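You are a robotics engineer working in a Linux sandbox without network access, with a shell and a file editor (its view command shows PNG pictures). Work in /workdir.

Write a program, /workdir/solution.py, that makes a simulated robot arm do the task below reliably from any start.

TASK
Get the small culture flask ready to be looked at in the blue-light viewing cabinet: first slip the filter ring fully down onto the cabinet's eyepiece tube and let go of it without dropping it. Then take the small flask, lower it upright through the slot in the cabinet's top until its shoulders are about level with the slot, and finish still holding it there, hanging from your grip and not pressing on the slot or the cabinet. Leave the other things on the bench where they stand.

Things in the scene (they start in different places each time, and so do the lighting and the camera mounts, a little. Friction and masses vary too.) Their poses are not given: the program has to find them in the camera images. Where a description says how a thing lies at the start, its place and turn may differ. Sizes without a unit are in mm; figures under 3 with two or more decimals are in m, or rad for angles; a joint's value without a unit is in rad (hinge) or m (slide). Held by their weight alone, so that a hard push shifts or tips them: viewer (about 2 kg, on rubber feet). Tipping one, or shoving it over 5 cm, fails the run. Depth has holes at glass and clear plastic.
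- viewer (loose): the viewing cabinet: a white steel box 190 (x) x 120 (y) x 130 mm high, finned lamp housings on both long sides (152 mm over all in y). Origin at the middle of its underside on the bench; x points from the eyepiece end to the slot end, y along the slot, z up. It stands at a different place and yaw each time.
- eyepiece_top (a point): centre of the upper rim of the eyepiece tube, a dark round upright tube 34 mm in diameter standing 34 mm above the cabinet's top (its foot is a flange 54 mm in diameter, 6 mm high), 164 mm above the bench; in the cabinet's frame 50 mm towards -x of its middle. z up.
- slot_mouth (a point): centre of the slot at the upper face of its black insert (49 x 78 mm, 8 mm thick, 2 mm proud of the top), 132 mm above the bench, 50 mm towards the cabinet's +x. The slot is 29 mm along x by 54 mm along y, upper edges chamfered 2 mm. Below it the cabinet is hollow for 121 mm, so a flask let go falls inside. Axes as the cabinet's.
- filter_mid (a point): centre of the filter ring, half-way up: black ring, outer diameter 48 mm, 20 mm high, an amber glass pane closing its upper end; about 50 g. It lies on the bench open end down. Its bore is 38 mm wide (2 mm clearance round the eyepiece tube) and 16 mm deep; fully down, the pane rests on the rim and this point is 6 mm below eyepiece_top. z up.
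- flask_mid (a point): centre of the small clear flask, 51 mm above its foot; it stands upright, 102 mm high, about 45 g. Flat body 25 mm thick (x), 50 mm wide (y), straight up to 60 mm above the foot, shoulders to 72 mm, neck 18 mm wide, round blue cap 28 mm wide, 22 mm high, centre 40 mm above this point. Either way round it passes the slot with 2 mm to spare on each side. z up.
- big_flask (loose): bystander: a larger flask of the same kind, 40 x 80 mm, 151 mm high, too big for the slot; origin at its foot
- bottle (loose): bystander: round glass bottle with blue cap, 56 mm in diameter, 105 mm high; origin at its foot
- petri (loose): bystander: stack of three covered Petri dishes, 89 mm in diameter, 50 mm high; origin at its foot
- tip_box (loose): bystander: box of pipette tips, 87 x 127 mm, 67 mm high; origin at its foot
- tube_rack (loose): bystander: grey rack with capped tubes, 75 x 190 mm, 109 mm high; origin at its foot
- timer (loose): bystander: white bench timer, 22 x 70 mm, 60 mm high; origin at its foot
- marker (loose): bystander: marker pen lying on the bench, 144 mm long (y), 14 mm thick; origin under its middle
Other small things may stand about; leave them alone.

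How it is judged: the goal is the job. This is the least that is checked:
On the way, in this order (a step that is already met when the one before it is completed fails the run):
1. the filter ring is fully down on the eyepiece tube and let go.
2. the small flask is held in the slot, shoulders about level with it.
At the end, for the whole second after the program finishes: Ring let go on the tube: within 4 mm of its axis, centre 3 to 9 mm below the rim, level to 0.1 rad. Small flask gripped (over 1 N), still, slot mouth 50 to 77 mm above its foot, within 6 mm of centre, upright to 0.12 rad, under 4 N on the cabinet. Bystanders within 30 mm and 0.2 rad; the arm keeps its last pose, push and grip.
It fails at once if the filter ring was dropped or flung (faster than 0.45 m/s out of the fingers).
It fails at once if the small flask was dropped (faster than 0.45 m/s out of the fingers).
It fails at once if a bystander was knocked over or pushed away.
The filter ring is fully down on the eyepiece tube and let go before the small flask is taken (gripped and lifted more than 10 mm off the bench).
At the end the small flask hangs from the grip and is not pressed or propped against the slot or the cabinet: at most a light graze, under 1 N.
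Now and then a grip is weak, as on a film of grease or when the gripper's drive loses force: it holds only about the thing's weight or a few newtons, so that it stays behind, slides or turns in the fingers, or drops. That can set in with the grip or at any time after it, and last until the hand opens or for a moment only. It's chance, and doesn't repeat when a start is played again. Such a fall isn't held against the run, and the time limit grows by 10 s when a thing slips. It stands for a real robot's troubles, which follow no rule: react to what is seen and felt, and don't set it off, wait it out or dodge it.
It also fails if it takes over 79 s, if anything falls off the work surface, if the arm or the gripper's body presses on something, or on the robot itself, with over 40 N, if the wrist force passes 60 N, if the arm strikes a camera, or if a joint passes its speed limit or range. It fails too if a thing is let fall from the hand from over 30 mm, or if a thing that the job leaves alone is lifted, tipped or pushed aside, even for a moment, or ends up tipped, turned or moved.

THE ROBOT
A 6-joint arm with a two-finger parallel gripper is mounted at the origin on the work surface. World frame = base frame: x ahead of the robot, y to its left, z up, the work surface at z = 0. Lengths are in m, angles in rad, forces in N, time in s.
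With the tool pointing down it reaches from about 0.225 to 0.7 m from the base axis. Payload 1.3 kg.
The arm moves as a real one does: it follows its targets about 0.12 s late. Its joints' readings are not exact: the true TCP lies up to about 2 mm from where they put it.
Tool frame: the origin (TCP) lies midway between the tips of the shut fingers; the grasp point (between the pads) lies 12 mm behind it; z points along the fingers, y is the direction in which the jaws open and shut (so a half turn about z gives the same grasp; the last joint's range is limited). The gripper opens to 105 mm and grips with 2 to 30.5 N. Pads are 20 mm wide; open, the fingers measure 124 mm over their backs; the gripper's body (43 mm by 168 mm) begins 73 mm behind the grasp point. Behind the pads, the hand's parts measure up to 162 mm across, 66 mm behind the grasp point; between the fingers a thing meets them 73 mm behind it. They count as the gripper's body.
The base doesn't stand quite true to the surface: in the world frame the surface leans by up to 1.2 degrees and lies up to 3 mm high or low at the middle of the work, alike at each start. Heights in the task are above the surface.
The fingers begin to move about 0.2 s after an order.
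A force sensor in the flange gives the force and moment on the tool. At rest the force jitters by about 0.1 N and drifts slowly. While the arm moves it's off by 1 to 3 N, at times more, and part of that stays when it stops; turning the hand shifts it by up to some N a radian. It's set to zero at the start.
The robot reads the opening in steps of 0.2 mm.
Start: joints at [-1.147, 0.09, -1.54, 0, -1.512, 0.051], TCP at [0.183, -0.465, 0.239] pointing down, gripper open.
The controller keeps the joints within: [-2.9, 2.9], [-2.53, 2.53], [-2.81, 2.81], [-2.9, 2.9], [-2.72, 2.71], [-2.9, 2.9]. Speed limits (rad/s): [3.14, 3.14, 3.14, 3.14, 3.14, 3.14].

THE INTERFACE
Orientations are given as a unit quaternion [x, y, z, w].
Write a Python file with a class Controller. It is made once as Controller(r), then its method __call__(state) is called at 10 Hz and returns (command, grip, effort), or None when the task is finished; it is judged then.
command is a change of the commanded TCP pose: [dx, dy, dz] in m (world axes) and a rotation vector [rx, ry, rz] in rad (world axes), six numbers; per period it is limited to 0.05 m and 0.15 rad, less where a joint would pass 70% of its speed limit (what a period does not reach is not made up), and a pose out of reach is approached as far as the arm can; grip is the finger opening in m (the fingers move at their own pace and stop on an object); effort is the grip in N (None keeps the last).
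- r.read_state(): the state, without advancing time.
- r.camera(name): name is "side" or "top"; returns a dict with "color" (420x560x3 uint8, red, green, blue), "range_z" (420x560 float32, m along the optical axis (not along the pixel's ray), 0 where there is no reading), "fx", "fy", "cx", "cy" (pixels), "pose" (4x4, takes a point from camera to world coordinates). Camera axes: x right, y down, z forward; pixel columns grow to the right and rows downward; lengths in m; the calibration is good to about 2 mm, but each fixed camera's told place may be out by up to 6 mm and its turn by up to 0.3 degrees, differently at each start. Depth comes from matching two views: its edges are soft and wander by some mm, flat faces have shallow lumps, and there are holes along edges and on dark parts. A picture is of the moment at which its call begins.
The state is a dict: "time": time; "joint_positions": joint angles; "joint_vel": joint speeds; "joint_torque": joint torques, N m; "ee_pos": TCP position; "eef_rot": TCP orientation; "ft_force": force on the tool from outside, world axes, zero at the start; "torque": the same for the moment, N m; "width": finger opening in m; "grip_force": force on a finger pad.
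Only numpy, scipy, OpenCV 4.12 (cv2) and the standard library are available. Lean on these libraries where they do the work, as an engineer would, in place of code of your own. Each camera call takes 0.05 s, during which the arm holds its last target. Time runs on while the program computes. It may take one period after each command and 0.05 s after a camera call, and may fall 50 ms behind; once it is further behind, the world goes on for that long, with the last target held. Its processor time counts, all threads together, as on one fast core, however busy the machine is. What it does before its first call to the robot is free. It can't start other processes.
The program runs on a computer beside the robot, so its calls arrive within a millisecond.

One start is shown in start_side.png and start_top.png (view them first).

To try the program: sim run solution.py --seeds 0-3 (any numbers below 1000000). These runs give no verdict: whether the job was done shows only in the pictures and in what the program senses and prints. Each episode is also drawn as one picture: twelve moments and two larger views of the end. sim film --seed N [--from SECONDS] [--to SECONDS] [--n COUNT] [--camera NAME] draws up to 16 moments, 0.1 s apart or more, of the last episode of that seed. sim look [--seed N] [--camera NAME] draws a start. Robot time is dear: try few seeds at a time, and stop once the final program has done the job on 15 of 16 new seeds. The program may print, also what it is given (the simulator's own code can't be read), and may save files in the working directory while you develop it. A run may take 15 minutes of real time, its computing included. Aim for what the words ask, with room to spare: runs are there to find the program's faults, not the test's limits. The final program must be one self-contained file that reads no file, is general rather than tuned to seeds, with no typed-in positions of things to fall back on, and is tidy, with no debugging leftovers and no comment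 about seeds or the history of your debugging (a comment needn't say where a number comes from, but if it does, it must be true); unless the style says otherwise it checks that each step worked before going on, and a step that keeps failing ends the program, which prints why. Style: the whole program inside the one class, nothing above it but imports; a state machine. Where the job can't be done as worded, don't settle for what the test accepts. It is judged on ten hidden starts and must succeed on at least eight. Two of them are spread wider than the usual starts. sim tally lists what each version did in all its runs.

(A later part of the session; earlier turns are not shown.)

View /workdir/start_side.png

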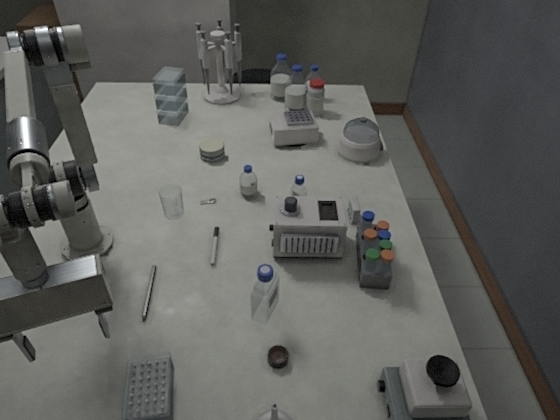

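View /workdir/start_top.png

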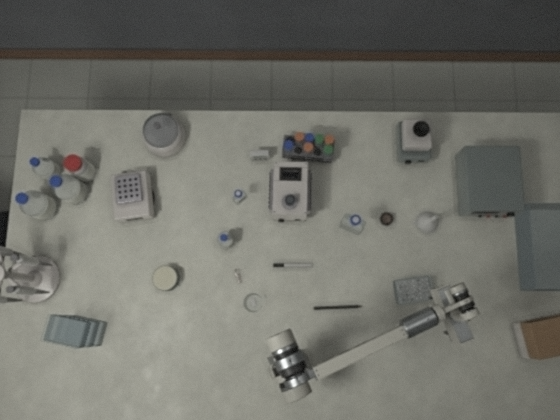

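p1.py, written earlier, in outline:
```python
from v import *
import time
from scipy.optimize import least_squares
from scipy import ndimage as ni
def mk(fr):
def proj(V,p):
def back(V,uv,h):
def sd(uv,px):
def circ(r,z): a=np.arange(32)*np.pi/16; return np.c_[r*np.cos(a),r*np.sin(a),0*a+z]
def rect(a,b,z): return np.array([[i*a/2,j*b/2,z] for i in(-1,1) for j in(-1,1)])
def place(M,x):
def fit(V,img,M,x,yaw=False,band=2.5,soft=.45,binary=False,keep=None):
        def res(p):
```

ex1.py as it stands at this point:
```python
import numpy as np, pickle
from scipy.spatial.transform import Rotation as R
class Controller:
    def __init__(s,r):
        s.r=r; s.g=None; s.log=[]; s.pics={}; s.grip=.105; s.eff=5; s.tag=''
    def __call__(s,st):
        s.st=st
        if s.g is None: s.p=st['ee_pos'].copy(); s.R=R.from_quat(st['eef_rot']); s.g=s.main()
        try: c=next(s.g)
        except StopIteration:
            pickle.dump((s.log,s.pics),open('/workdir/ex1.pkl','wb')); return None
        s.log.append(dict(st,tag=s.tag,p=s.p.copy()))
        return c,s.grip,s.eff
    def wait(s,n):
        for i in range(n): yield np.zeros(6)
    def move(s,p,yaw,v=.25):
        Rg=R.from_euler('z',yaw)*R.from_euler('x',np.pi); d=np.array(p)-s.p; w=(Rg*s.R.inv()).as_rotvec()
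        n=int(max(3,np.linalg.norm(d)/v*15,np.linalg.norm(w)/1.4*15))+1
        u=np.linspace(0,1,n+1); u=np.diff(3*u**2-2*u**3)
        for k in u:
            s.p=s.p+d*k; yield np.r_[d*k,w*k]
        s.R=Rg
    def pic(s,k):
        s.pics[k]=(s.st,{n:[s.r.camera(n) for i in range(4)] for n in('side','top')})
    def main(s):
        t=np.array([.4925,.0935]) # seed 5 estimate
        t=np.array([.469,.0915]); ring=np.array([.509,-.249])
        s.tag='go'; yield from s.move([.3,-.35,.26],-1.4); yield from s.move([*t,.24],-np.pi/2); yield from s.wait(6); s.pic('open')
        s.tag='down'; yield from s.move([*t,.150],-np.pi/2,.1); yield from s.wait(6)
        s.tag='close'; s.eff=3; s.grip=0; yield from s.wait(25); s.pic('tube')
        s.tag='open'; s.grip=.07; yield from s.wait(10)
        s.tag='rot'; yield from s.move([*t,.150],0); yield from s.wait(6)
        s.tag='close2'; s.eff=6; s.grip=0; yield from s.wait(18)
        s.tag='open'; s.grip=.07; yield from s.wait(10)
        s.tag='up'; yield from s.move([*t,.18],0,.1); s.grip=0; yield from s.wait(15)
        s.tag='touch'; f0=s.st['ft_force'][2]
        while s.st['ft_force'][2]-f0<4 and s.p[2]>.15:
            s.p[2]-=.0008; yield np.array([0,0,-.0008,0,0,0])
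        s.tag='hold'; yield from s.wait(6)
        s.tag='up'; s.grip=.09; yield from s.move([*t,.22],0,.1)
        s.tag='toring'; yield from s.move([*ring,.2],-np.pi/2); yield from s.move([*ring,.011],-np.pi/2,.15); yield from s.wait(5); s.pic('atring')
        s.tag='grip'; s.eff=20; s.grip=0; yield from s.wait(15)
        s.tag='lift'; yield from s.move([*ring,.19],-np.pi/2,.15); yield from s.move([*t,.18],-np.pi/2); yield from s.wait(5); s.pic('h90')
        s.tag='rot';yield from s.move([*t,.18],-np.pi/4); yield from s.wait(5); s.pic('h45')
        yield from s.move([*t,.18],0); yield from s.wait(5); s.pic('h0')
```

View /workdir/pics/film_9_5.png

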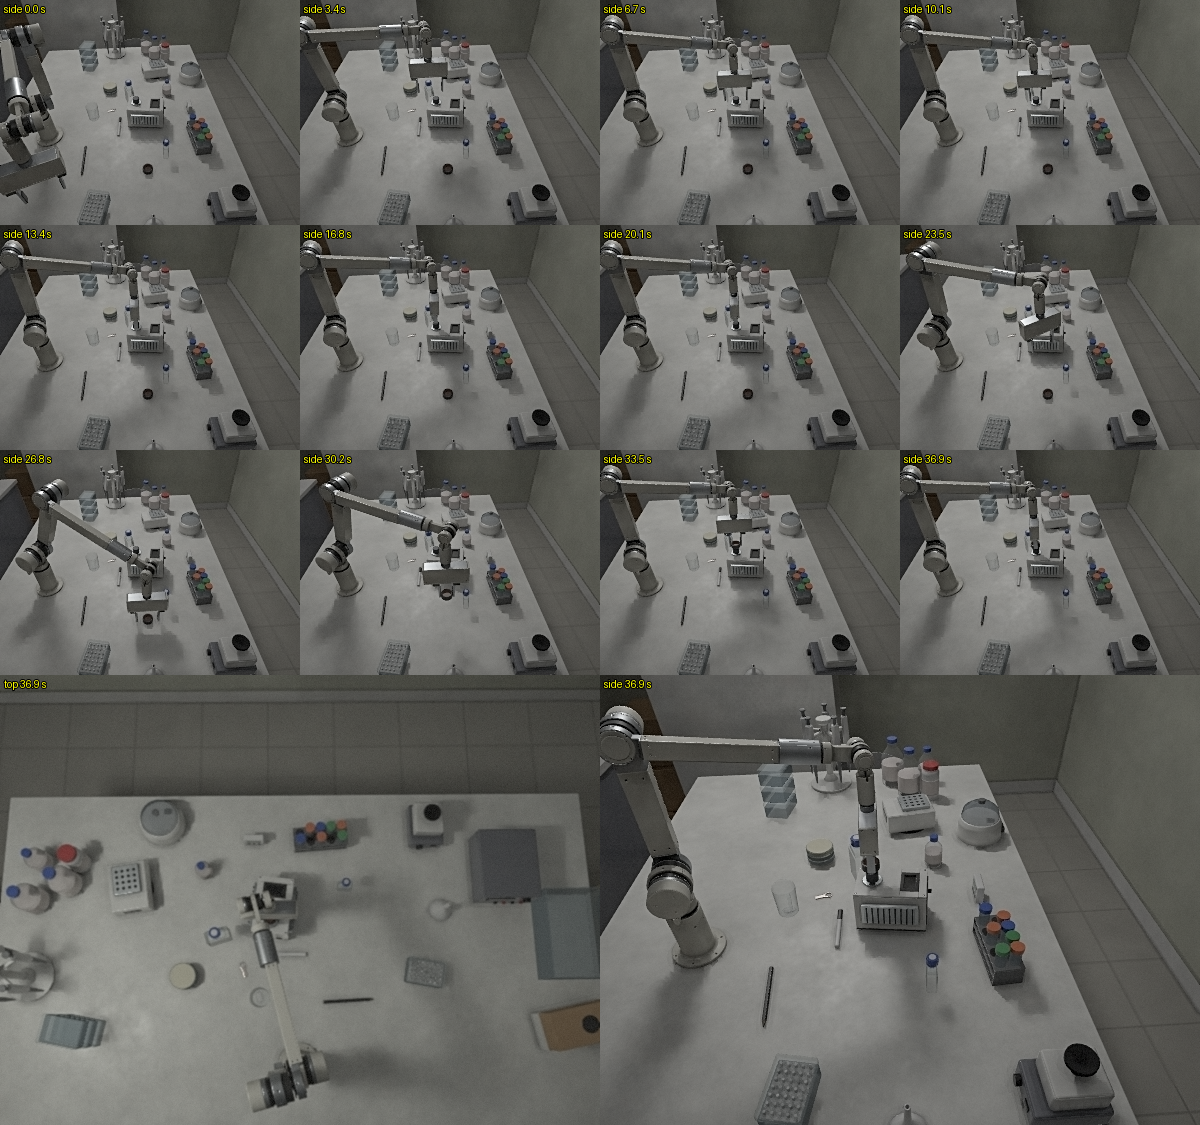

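```bash
cd /workdir; rm ex1.pkl; cat > l2.py <<'E'
from p1 import *
log,pics=pickle.load(open('ex1b.pkl','rb'))
r=[];r2=[]
for k,(st,p) in pics.items():
    V=mk(p['side']);V['k']=np.zeros(3);u,v=proj(V,st['ee_pos']).round().astype(int)
    a=V['c'][v-70:v+30,u-38:u+38,::-1]*1.6;b=a.copy();b[...,2]+=V['glass'][v-70:v+30,u-38:u+38]*150;b[70,38]=[0,255,0]
    r.append(a);r2.append(b)
cv2.imwrite('o.png',cv2.resize(np.clip(np.vstack([np.hstack(r),np.hstack(r2)]),0,255).astype('u1'),None,fx=5,fy=5,interpolation=cv2.INTER_CUBIC))
E
python3 l2.py
```

View /workdir/o.png

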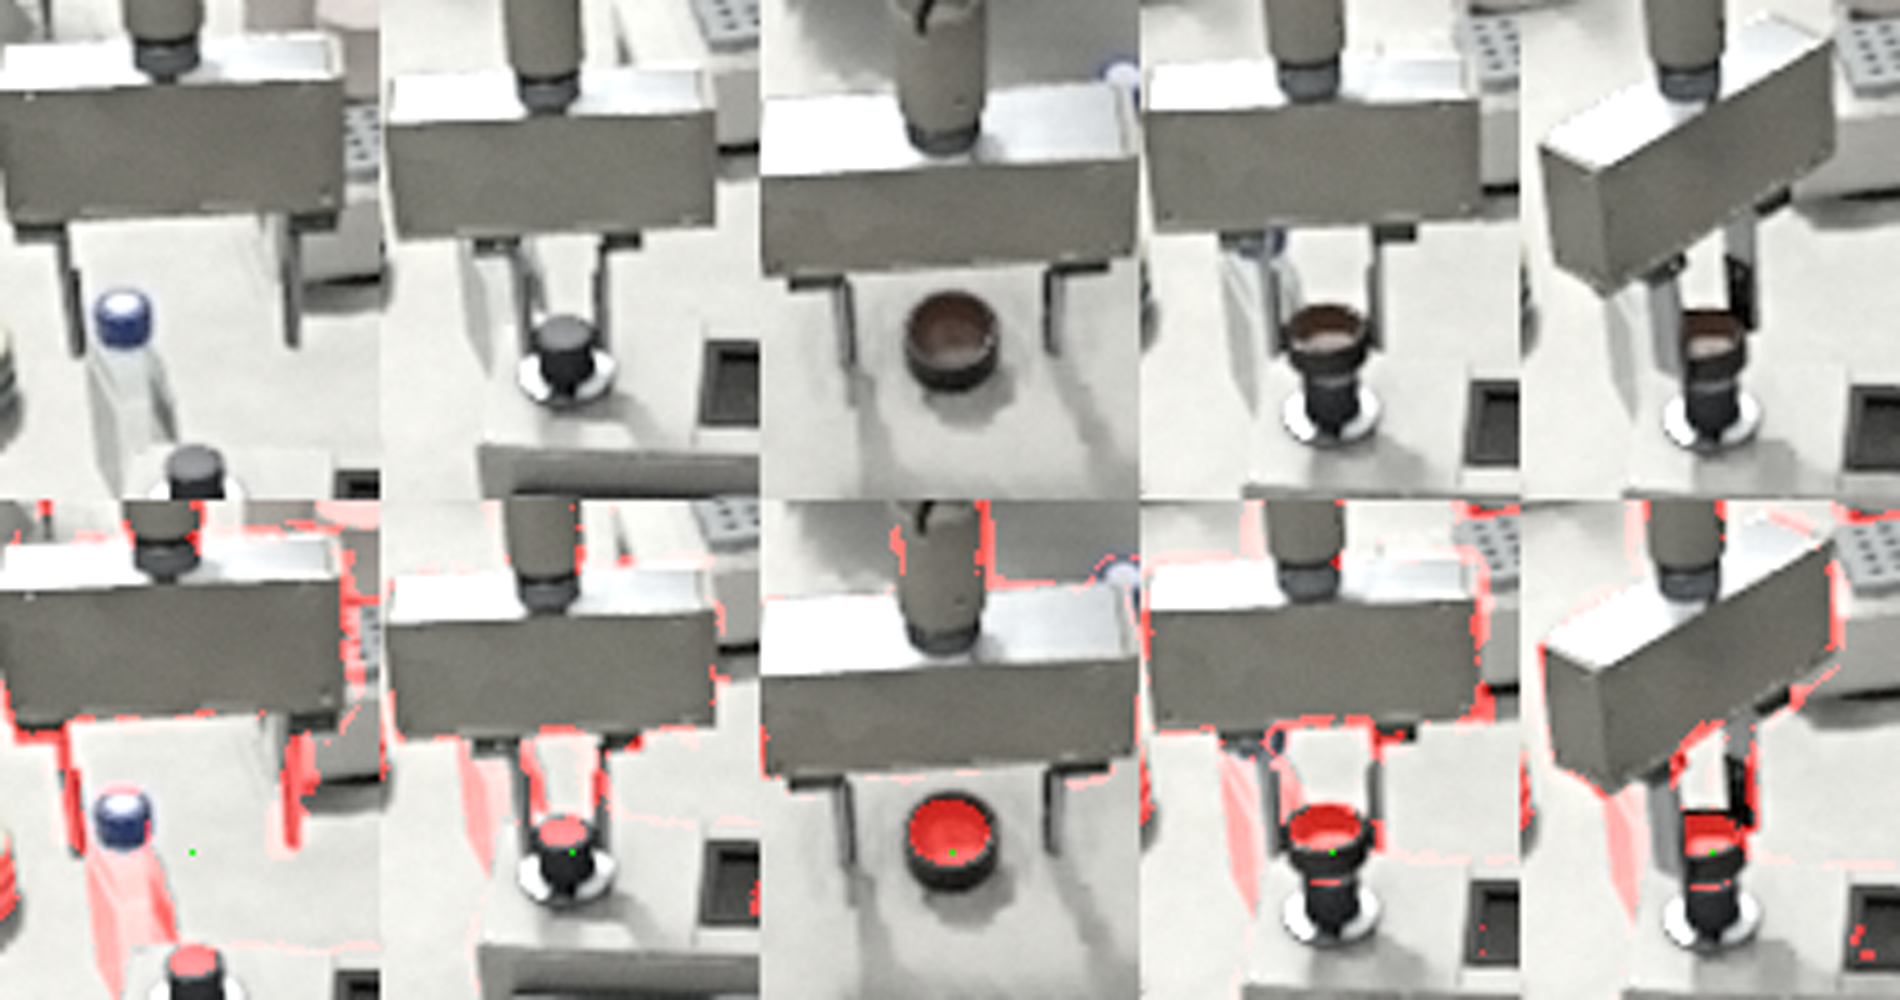

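```bash
cd /workdir; python3 - <<'E'
s=open('ex1.py').read()
s=s[:s.index("    def main")].replace('ex1.pkl','ex2.pkl')+'''    def main(s):
        t=np.array([.469,.0915])
        s.tag='go'; yield from s.move([*t,.24],-np.pi/2,.4); s.grip=.06
        s.tag='down'; yield from s.move([*t,.148],-np.pi/2,.15)
        for yaw,ax in((-np.pi/2,[1,0]),(0,[0,1])):
          for o in(-.006,-.003,0,.003,.006):
            s.tag='m%d'%(o*1e3); yield from s.move([*(t+o*np.array(ax)),.148],yaw,.1); yield from s.wait(6)
            s.tag='c2'; s.eff=2; s.grip=0; yield from s.wait(9)
            s.tag='c5'; s.eff=5; yield from s.wait(6)
            s.tag='op'; s.grip=.06; yield from s.wait(4)
'''
open('ex2.py','w').write(s)
E
sim run ex2.py --seeds 5; sed 's/ex1b/ex2/' l1.py > l3.py; python3 l3.py | awk '{if($2!=t){print p} t=$2; p=$0}'
cat > p2.py <<'E'
from p1 import *
body=np.r_[rect(.025,.05,0),rect(.025,.05,.06),circ(.009,.072)]
for i in range(8):
    d=load(i);T=mk(d['top']);S=mk(d['side']);print('seed',i)
    c=T['c'];b=(c[...,2]-c[...,:2].mean(2))/(c.mean(2)+10)
    n,l,st,ce=cv2.connectedComponentsWithStats(ni.binary_fill_holes(b>.12).astype('u1'))
    for j in range(1,n):
        p=back(T,ce[j],.1)
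        if not(.2<p[0]<.8 and abs(p[1])<.5) or st[j,4]<10:continue
        m=l==j;u,v=ce[j].round().astype(int);h=np.nanpercentile(T['h'][m],80);white=c[v-1:v+2,u-1:u+2,0].mean()/np.percentile(c[m][:,0],15)
        print('  blue',p,st[j,4],round(h*1e3),'%.2f'%white)
        if white>1.5 and h<.125:
            c2=S['c'];b2=(c2[...,2]-c2[...,:2].mean(2))/(c2.mean(2)+10)
            ce2=min((x[2] for x in blobs(ni.binary_fill_holes(b2>.12))),key=lambda c:np.linalg.norm(c-proj(S,[*p,.091])))
            for V,q in((T,back(T,ce[j],.095)),(S,back(S,ce2,.091))):
                def keep(px): return sd(proj(V,place(np.r_[circ(.014,.08),circ(.014,.102)],[*q,0])),px)>1.5
                uv=proj(V,[*q,.04]).astype(int);px=np.mgrid[-30:30,-30:30].reshape(2,-1).T+uv;px=px[keep(px)];g=V['glass'][px[:,1],px[:,0]]
                an=np.arange(0,np.pi,.1);sc=[((sd(proj(V,place(body,[*q,a])),px)<0)*(2.*g-1)).sum() for a in an]
                x,e=fit(V,V['glass'],body,[*q,an[np.argmax(sc)]],True,binary=True,keep=keep)
                print('      yaw %.1f'%np.degrees(x[2]),(x[:2]-q)*1e3,x[3].round(2),e.round(3))
E
python3 p2.py 2>&1 | grep -v -i warn
```

```text
seed 5: ran (35.0 s)
  peaks (forces smoothed over 0.04 s; joint_speed as a share of its limit): {'wrist_N': 11.69, 'joint_speed': 0.44}
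seed 5 drawn, picture: /workdir/pics/film_10_5.png
1 run

 2.30 go     [460.   77.9 241.8] [ -9.  -13.6   1.8] [ 1.17 -0.44  0.17] [ 3.  -8.8 -3.6] 104.9 0.0
 3.30 down   [469.   90.8 159.8] [ 0.  -0.7 11.8] [ 0.9  -0.06  1.82] [ 2.  -8.1 -2.2] 60.0 0.0
 4.30 m-6    [463.3  90.9 149.2] [ 0.3 -0.6  1.2] [ 1.04 -0.2   0.11] [-1.1 -7.5 -3.8] 60.0 0.0
 5.20 c2     [463.6  90.8 149.3] [ 0.6 -0.7  1.3] [ 5.11  0.82 -2.61] [ 13.4 -74.1  -0.8] 44.9 2.0
 5.80 c5     [462.6  90.8 149.3] [-0.4 -0.7  1.3] [ 3.08  0.75 -0.91] [ 10.9 -30.9  -5.7] 33.8 5.0
 6.20 op     [462.5  90.8 149.3] [-0.5 -0.7  1.3] [ 1.25 -0.1  -0.51] [ 0.5 -8.  -3. ] 47.9 0.0
 7.20 m-3    [466.   91.1 149.3] [ 0.  -0.4  1.3] [0.96 0.13 0.01] [ 0.  -6.3 -3. ] 60.0 0.0
 8.10 c2     [465.8  90.9 149.2] [-0.2 -0.6  1.2] [-2.79  0.01  1.85] [-2.2 68.5 -1.9] 40.2 2.0
 8.70 c5     [465.2  90.9 149.1] [-0.8 -0.6  1.1] [-8.56 -0.34  5.43] [ -9.8 180.1  -3.7] 38.5 5.0
 9.10 op     [467.1  91.3 149.5] [ 1.1 -0.2  1.5] [ 0.92 -0.08  0.16] [ 1.  -7.1 -2.4] 52.5 0.0
10.10 m0     [469.3  90.9 149.3] [ 0.3 -0.6  1.3] [1.27 0.34 0.07] [ 1.2 -9.1 -3.1] 60.0 0.0
11.00 c2     [468.4  90.8 149.2] [-0.6 -0.7  1.2] [-2.72  1.98  1.14] [34.6 64.7 -8. ] 45.3 2.0
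11.60 c5     [467.   90.7 149.1] [-2.  -0.8  1.1] [-9.01  2.97  3.9 ] [ 50.9 176.6 -10.2] 42.1 5.0
12.00 op     [468.7  90.5 149.4] [-0.3 -1.   1.4] [ 1.19  0.04 -0.18] [ 1.7 -6.8 -2.6] 55.0 0.0
13.00 m3     [472.3  90.8 149.3] [ 0.3 -0.7  1.3] [ 1.05 -0.16  0.01] [ 1.7 -6.2 -2.8] 60.0 0.0
13.90 c2     [471.9  90.9 149.2] [-0.1 -0.6  1.2] [-2.96 -0.49  1.89] [-10.9  70.4  -2.3] 52.0 2.0
14.50 c5     [471.2  90.9 149.1] [-0.8 -0.6  1.1] [-8.95 -1.15  5.33] [-16.1 184.3  -1.7] 50.5 5.0
14.90 op     [473.   91.3 149.3] [ 1.  -0.2  1.3] [ 1.09 -0.15 -0.07] [ 1.1 -6.4 -2.2] 58.3 0.0
15.90 m6     [475.3  90.9 149.3] [ 0.3 -0.6  1.3] [ 0.94 -0.15 -0.25] [ 0.7 -5.3 -2.3] 60.0 0.0
16.80 c2     [474.3  90.8 149.2] [-0.7 -0.7  1.2] [-2.67  1.69  0.85] [31.9 67.8 -9.4] 57.0 2.0
17.40 c5     [473.   90.7 149. ] [-2.  -0.8  1. ] [-8.89  2.05  3.64] [ 38.7 176.5 -10.9] 53.3 5.0
17.80 op     [474.7  90.5 149.4] [-0.3 -1.   1.4] [ 1.13 -0.3  -0.52] [-0.5 -6.8 -3.2] 58.9 0.0
20.10 m-6    [469.4  84.9 149.3] [ 0.4 -0.6  1.3] [-1.67 -2.73  0.16] [-16.4   9.8  11. ] 60.0 0.0
21.00 c2     [469.2  85.8 149.3] [0.2 0.3 1.3] [-1.71  1.06  0.17] [51.8 12.4 10.6] 42.8 2.0
21.60 c5     [469.   87.5 150.1] [-0.   2.   2.1] [-3.62  4.59  3.42] [126.1  45.7  10.8] 33.8 5.0
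22.00 op     [469.2  85.8 149.8] [0.2 0.3 1.8] [-1.33 -3.45  0.38] [-17.9   7.9  12.2] 47.9 0.0
23.00 m-3    [468.8  87.8 149. ] [-0.2 -0.7  1. ] [-1.69 -2.72 -0.29] [-17.1  11.6  13.1] 60.0 0.0
23.90 c2     [469.2  89.2 149.3] [0.2 0.7 1.3] [-0.6   1.03 -1.45] [ 48.9 -11.9   8.1] 35.9 2.0
24.50 c5     [469.1  89.9 149.4] [0.1 1.4 1.4] [-0.86  1.99 -1.81] [ 67.1 -11.6   9.6] 33.8 5.0
24.90 op     [469.2  89.1 149.4] [0.2 0.6 1.4] [-1.9  -3.2  -0.03] [-18.8  13.5  13.5] 47.9 0.0
25.90 m0     [469.2  90.8 149.3] [ 0.2 -0.7  1.3] [-2.04 -2.96 -0.05] [-18.6  12.   12.9] 60.0 0.0
26.80 c2     [469.2  90.5 149.3] [ 0.2 -1.   1.3] [-2.09 -5.15 -0.2 ] [-60.1  15.8  14.4] 33.8 2.0
27.40 c5     [469.2  90.5 149.3] [ 0.2 -1.   1.3] [-1.57 -6.42  0.04] [-86.4   9.5  14.7] 33.8 5.0
27.80 op     [469.1  91.5 149.3] [ 0.1 -0.   1.3] [-1.84 -2.74  0.03] [-18.6  10.7  12.9] 47.9 0.0
28.80 m3     [469.2  93.9 149.3] [ 0.2 -0.6  1.3] [-1.89 -2.92 -0.1 ] [-18.7  11.9  12.2] 60.0 0.0
29.70 c2     [469.3  93.  149.3] [ 0.3 -1.5  1.3] [-3.83 -6.59 -0.15] [-88.4  43.8  12.3] 38.9 2.0
30.30 c5     [469.5  92.  149.7] [ 0.5 -2.5  1.7] [-4.59 -9.64  2.78] [-144.8   62.6   13.1] 33.8 5.0
30.70 op     [469.8  93.4 149.6] [ 0.8 -1.1  1.6] [-1.55 -2.21 -0.13] [-14.7  10.5  13.6] 47.9 0.0
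31.70 m6     [469.4  96.9 149.3] [ 0.4 -0.6  1.3] [-2.04 -3.16 -0.09] [-17.7  13.7  14.1] 60.0 0.0
32.60 c2     [469.2  96.6 149.3] [ 0.2 -0.9  1.3] [-0.72 -6.91 -0.52] [-88.9 -12.3  17.9] 46.0 2.0
33.20 c5     [470.2  96.  151. ] [ 1.2 -1.5  3. ] [ -2.79 -10.83   3.93] [-166.9   36.1   15.5] 34.0 5.1
seed 0
  blue [ 0.79 -0.05] 67 104 1.03
  blue [0.77 0.03] 115 98 1.11
  blue [0.48 0.3 ] 41 99 1.00
  blue [ 0.45 -0.24] 29 142 1.39
seed 1
  blue [ 0.76 -0.03] 122 99 1.16
  blue [ 0.64 -0.29] 47 103 0.99
  blue [ 0.47 -0.21] 17 147 1.33
seed 2
  blue [ 0.62 -0.27] 30 152 1.54
  blue [0.43 0.25] 40 99 1.01
seed 3
  blue [0.77 0.01] 97 95 1.05
  blue [ 0.65 -0.29] 13 149 1.20
  blue [ 0.45 -0.26] 38 105 1.00
seed 4
  blue [ 0.78 -0.07] 72 101 1.02
  blue [ 0.74 -0.  ] 115 105 1.17
  blue [ 0.65 -0.27] 41 100 1.00
  blue [0.59 0.3 ] 24 149 1.20
seed 5
  blue [ 0.8  -0.08] 67 99 1.02
  blue [ 0.76 -0.01] 114 102 1.16
  blue [0.66 0.33] 41 108 1.00
  blue [0.43 0.27] 20 150 1.80
seed 6
  blue [0.78 0.03] 94 97 1.03
  blue [0.59 0.28] 17 145 1.17
  blue [0.48 0.25] 36 104 1.00
seed 7
  blue [ 0.67 -0.29] 39 146 1.60
  blue [ 0.5  -0.24] 44 102 1.00
```

```bash
cd /workdir; cat > p2.py <<'E'
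from p1 import *
body=np.r_[rect(.025,.05,0),rect(.025,.05,.06),circ(.009,.072)]
def blue(V):
    c=V['c']/np.median(V['c'][abs(V['h'])<.005],0); return ni.gaussian_filter((c[...,2]-c[...,:2].mean(2)),1.5)
rows=[]
for i in range(8):
    d=load(i);T=mk(d['top']);S=mk(d['side']);print('seed',i)
    c=T['c'];b=blue(T);b2=blue(S);r=[]
    for v,u in np.argwhere((b==ni.maximum_filter(b,11))&(b>.04)):
        m=np.zeros_like(b);m[v-6:v+7,u-6:u+7]=np.maximum(b[v-6:v+7,u-6:u+7]-b[v,u]/2,0)
        if not m.any():continue
        ce=np.array(ni.center_of_mass(m)[::-1]);p=back(T,ce,.1)
        if not(.2<p[0]<.74 and abs(p[1])<.5):continue
        u,v=ce.round().astype(int);h=np.nanpercentile(T['h'][v-2:v+3,u-2:u+3],80);white=c[v-1:v+2,u-1:u+2,0].mean()/np.percentile(c[v-4:v+5,u-4:u+5,0],15)
        print('  blue',p,b[v,u].round(2),round(h*1e3),'%.2f'%white)
        if white>1.3 and h<.125:
            uv=proj(S,[*p,.091]).astype(int);w=b2[uv[1]-10:uv[1]+11,uv[0]-10:uv[0]+11];ce2=np.array(ni.center_of_mass(np.maximum(w-w.max()/2,0))[::-1])+uv-10
            for V,q in((T,back(T,ce,.1)),(S,back(S,ce2,.089))):
                def keep(px): return sd(proj(V,place(np.r_[circ(.014,.08),circ(.014,.102)],[*q,0])),px)>1.5
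                uv=proj(V,[*q,.04]).astype(int);px=np.mgrid[-30:30,-30:30].reshape(2,-1).T+uv;px=px[keep(px)];g=V['glass'][px[:,1],px[:,0]]
                an=np.arange(0,np.pi,.1);sc=[((sd(proj(V,place(body,[*q,a])),px)<0)*(2.*g-1)).sum() for a in an]
                x,e=fit(V,V['glass'],body,[*q,an[np.argmax(sc)]],True,binary=True,keep=keep)
                print('      yaw %.1f'%np.degrees(x[2]),(x[:2]-q)*1e3,x[3].round(2),e.round(3))
                k=14 if V is T else 26;u,v=proj(V,[*q,.05]).astype(int);a=V['c'][v-k:v+k,u-k:u+k,::-1]*1.4;a2=a.copy();a2[...,2]+=80*V['glass'][v-k:v+k,u-k:u+k]
                a,a2=[cv2.resize(np.clip(t,0,255).astype('u1'),(234,234),interpolation=0) for t in (a,a2)]
                pl=(proj(V,place(body,x))-[u-k,v-k]+.5)*117/k;cv2.polylines(a2,[cv2.convexHull(pl.astype('i4'))],True,(0,255,0));r+=[a,a2]
    rows.append(np.hstack(r))
cv2.imwrite('o.png',np.hstack([np.vstack(rows[:4]),np.vstack(rows[4:])]))
E
python3 p2.py 2>&1 | grep -v -i warn
```

View /workdir/o.png

```text
seed 0
  blue [0.58 0.15] 0.13 98 1.54
      yaw 154.5 [3.98 0.47] -0.36 0.188
      yaw 155.6 [-1.31 -2.86] -0.23 0.179
  blue [0.48 0.3 ] 0.25 99 0.99
  blue [ 0.46 -0.25] 0.15 145 1.80
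seed 1
  blue [ 0.64 -0.29] 0.21 104 0.98
  blue [ 0.48 -0.22] 0.11 147 1.67
  blue [0.47 0.3 ] 0.1 93 1.57
      yaw 119.1 [4.63 2.2 ] -0.28 0.175
      yaw 116.0 [-0.97 -1.29] -0.32 0.198
seed 2
  blue [ 0.63 -0.27] 0.11 155 1.74
  blue [ 0.51 -0.25] 0.09 94 1.60
      yaw 44.4 [ 5.1  -3.65] -0.35 0.222
      yaw 39.9 [-0.83  0.55] -0.3 0.186
  blue [0.43 0.25] 0.2 99 0.98
seed 3
  blue [ 0.66 -0.3 ] 0.13 154 1.85
  blue [0.6  0.29] 0.11 98 1.54
      yaw 49.8 [3.09 2.12] -0.24 0.182
      yaw 48.5 [-1.26 -5.33] -0.22 0.203
  blue [ 0.44 -0.26] 0.22 105 0.97
seed 4
  blue [ 0.73 -0.  ] 0.29 110 1.02
  blue [ 0.65 -0.27] 0.19 102 0.99
  blue [0.6 0.3] 0.13 152 1.54
  blue [ 0.57 -0.25] 0.1 103 1.43
      yaw 161.5 [ 5.79 -2.07] -0.31 0.181
      yaw 162.2 [-1.19  0.34] -0.07 0.181
seed 5
  blue [0.66 0.33] 0.22 109 0.95
  blue [ 0.6  -0.16] 0.11 92 1.57
      yaw 177.7 [ 3.41 -1.41] -0.28 0.17
      yaw 178.2 [-0.59 -0.2 ] -0.27 0.196
  blue [0.43 0.28] 0.12 151 1.97
seed 6
  blue [0.59 0.29] 0.11 147 1.54
  blue [ 0.52 -0.15] 0.06 97 1.56
      yaw 55.2 [ 4.04 -2.4 ] -0.39 0.179
      yaw 57.0 [-0.43  0.95] -0.37 0.201
  blue [0.48 0.25] 0.17 104 0.98
seed 7
  blue [ 0.67 -0.29] 0.16 150 1.80
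  blue [ 0.5  -0.24] 0.24 104 0.99
  blue [0.41 0.21] 0.12 99 1.63
      yaw 74.4 [1.76 0.68] -0.28 0.194
      yaw 72.4 [-1.73 -3.63] -0.36 0.196
```

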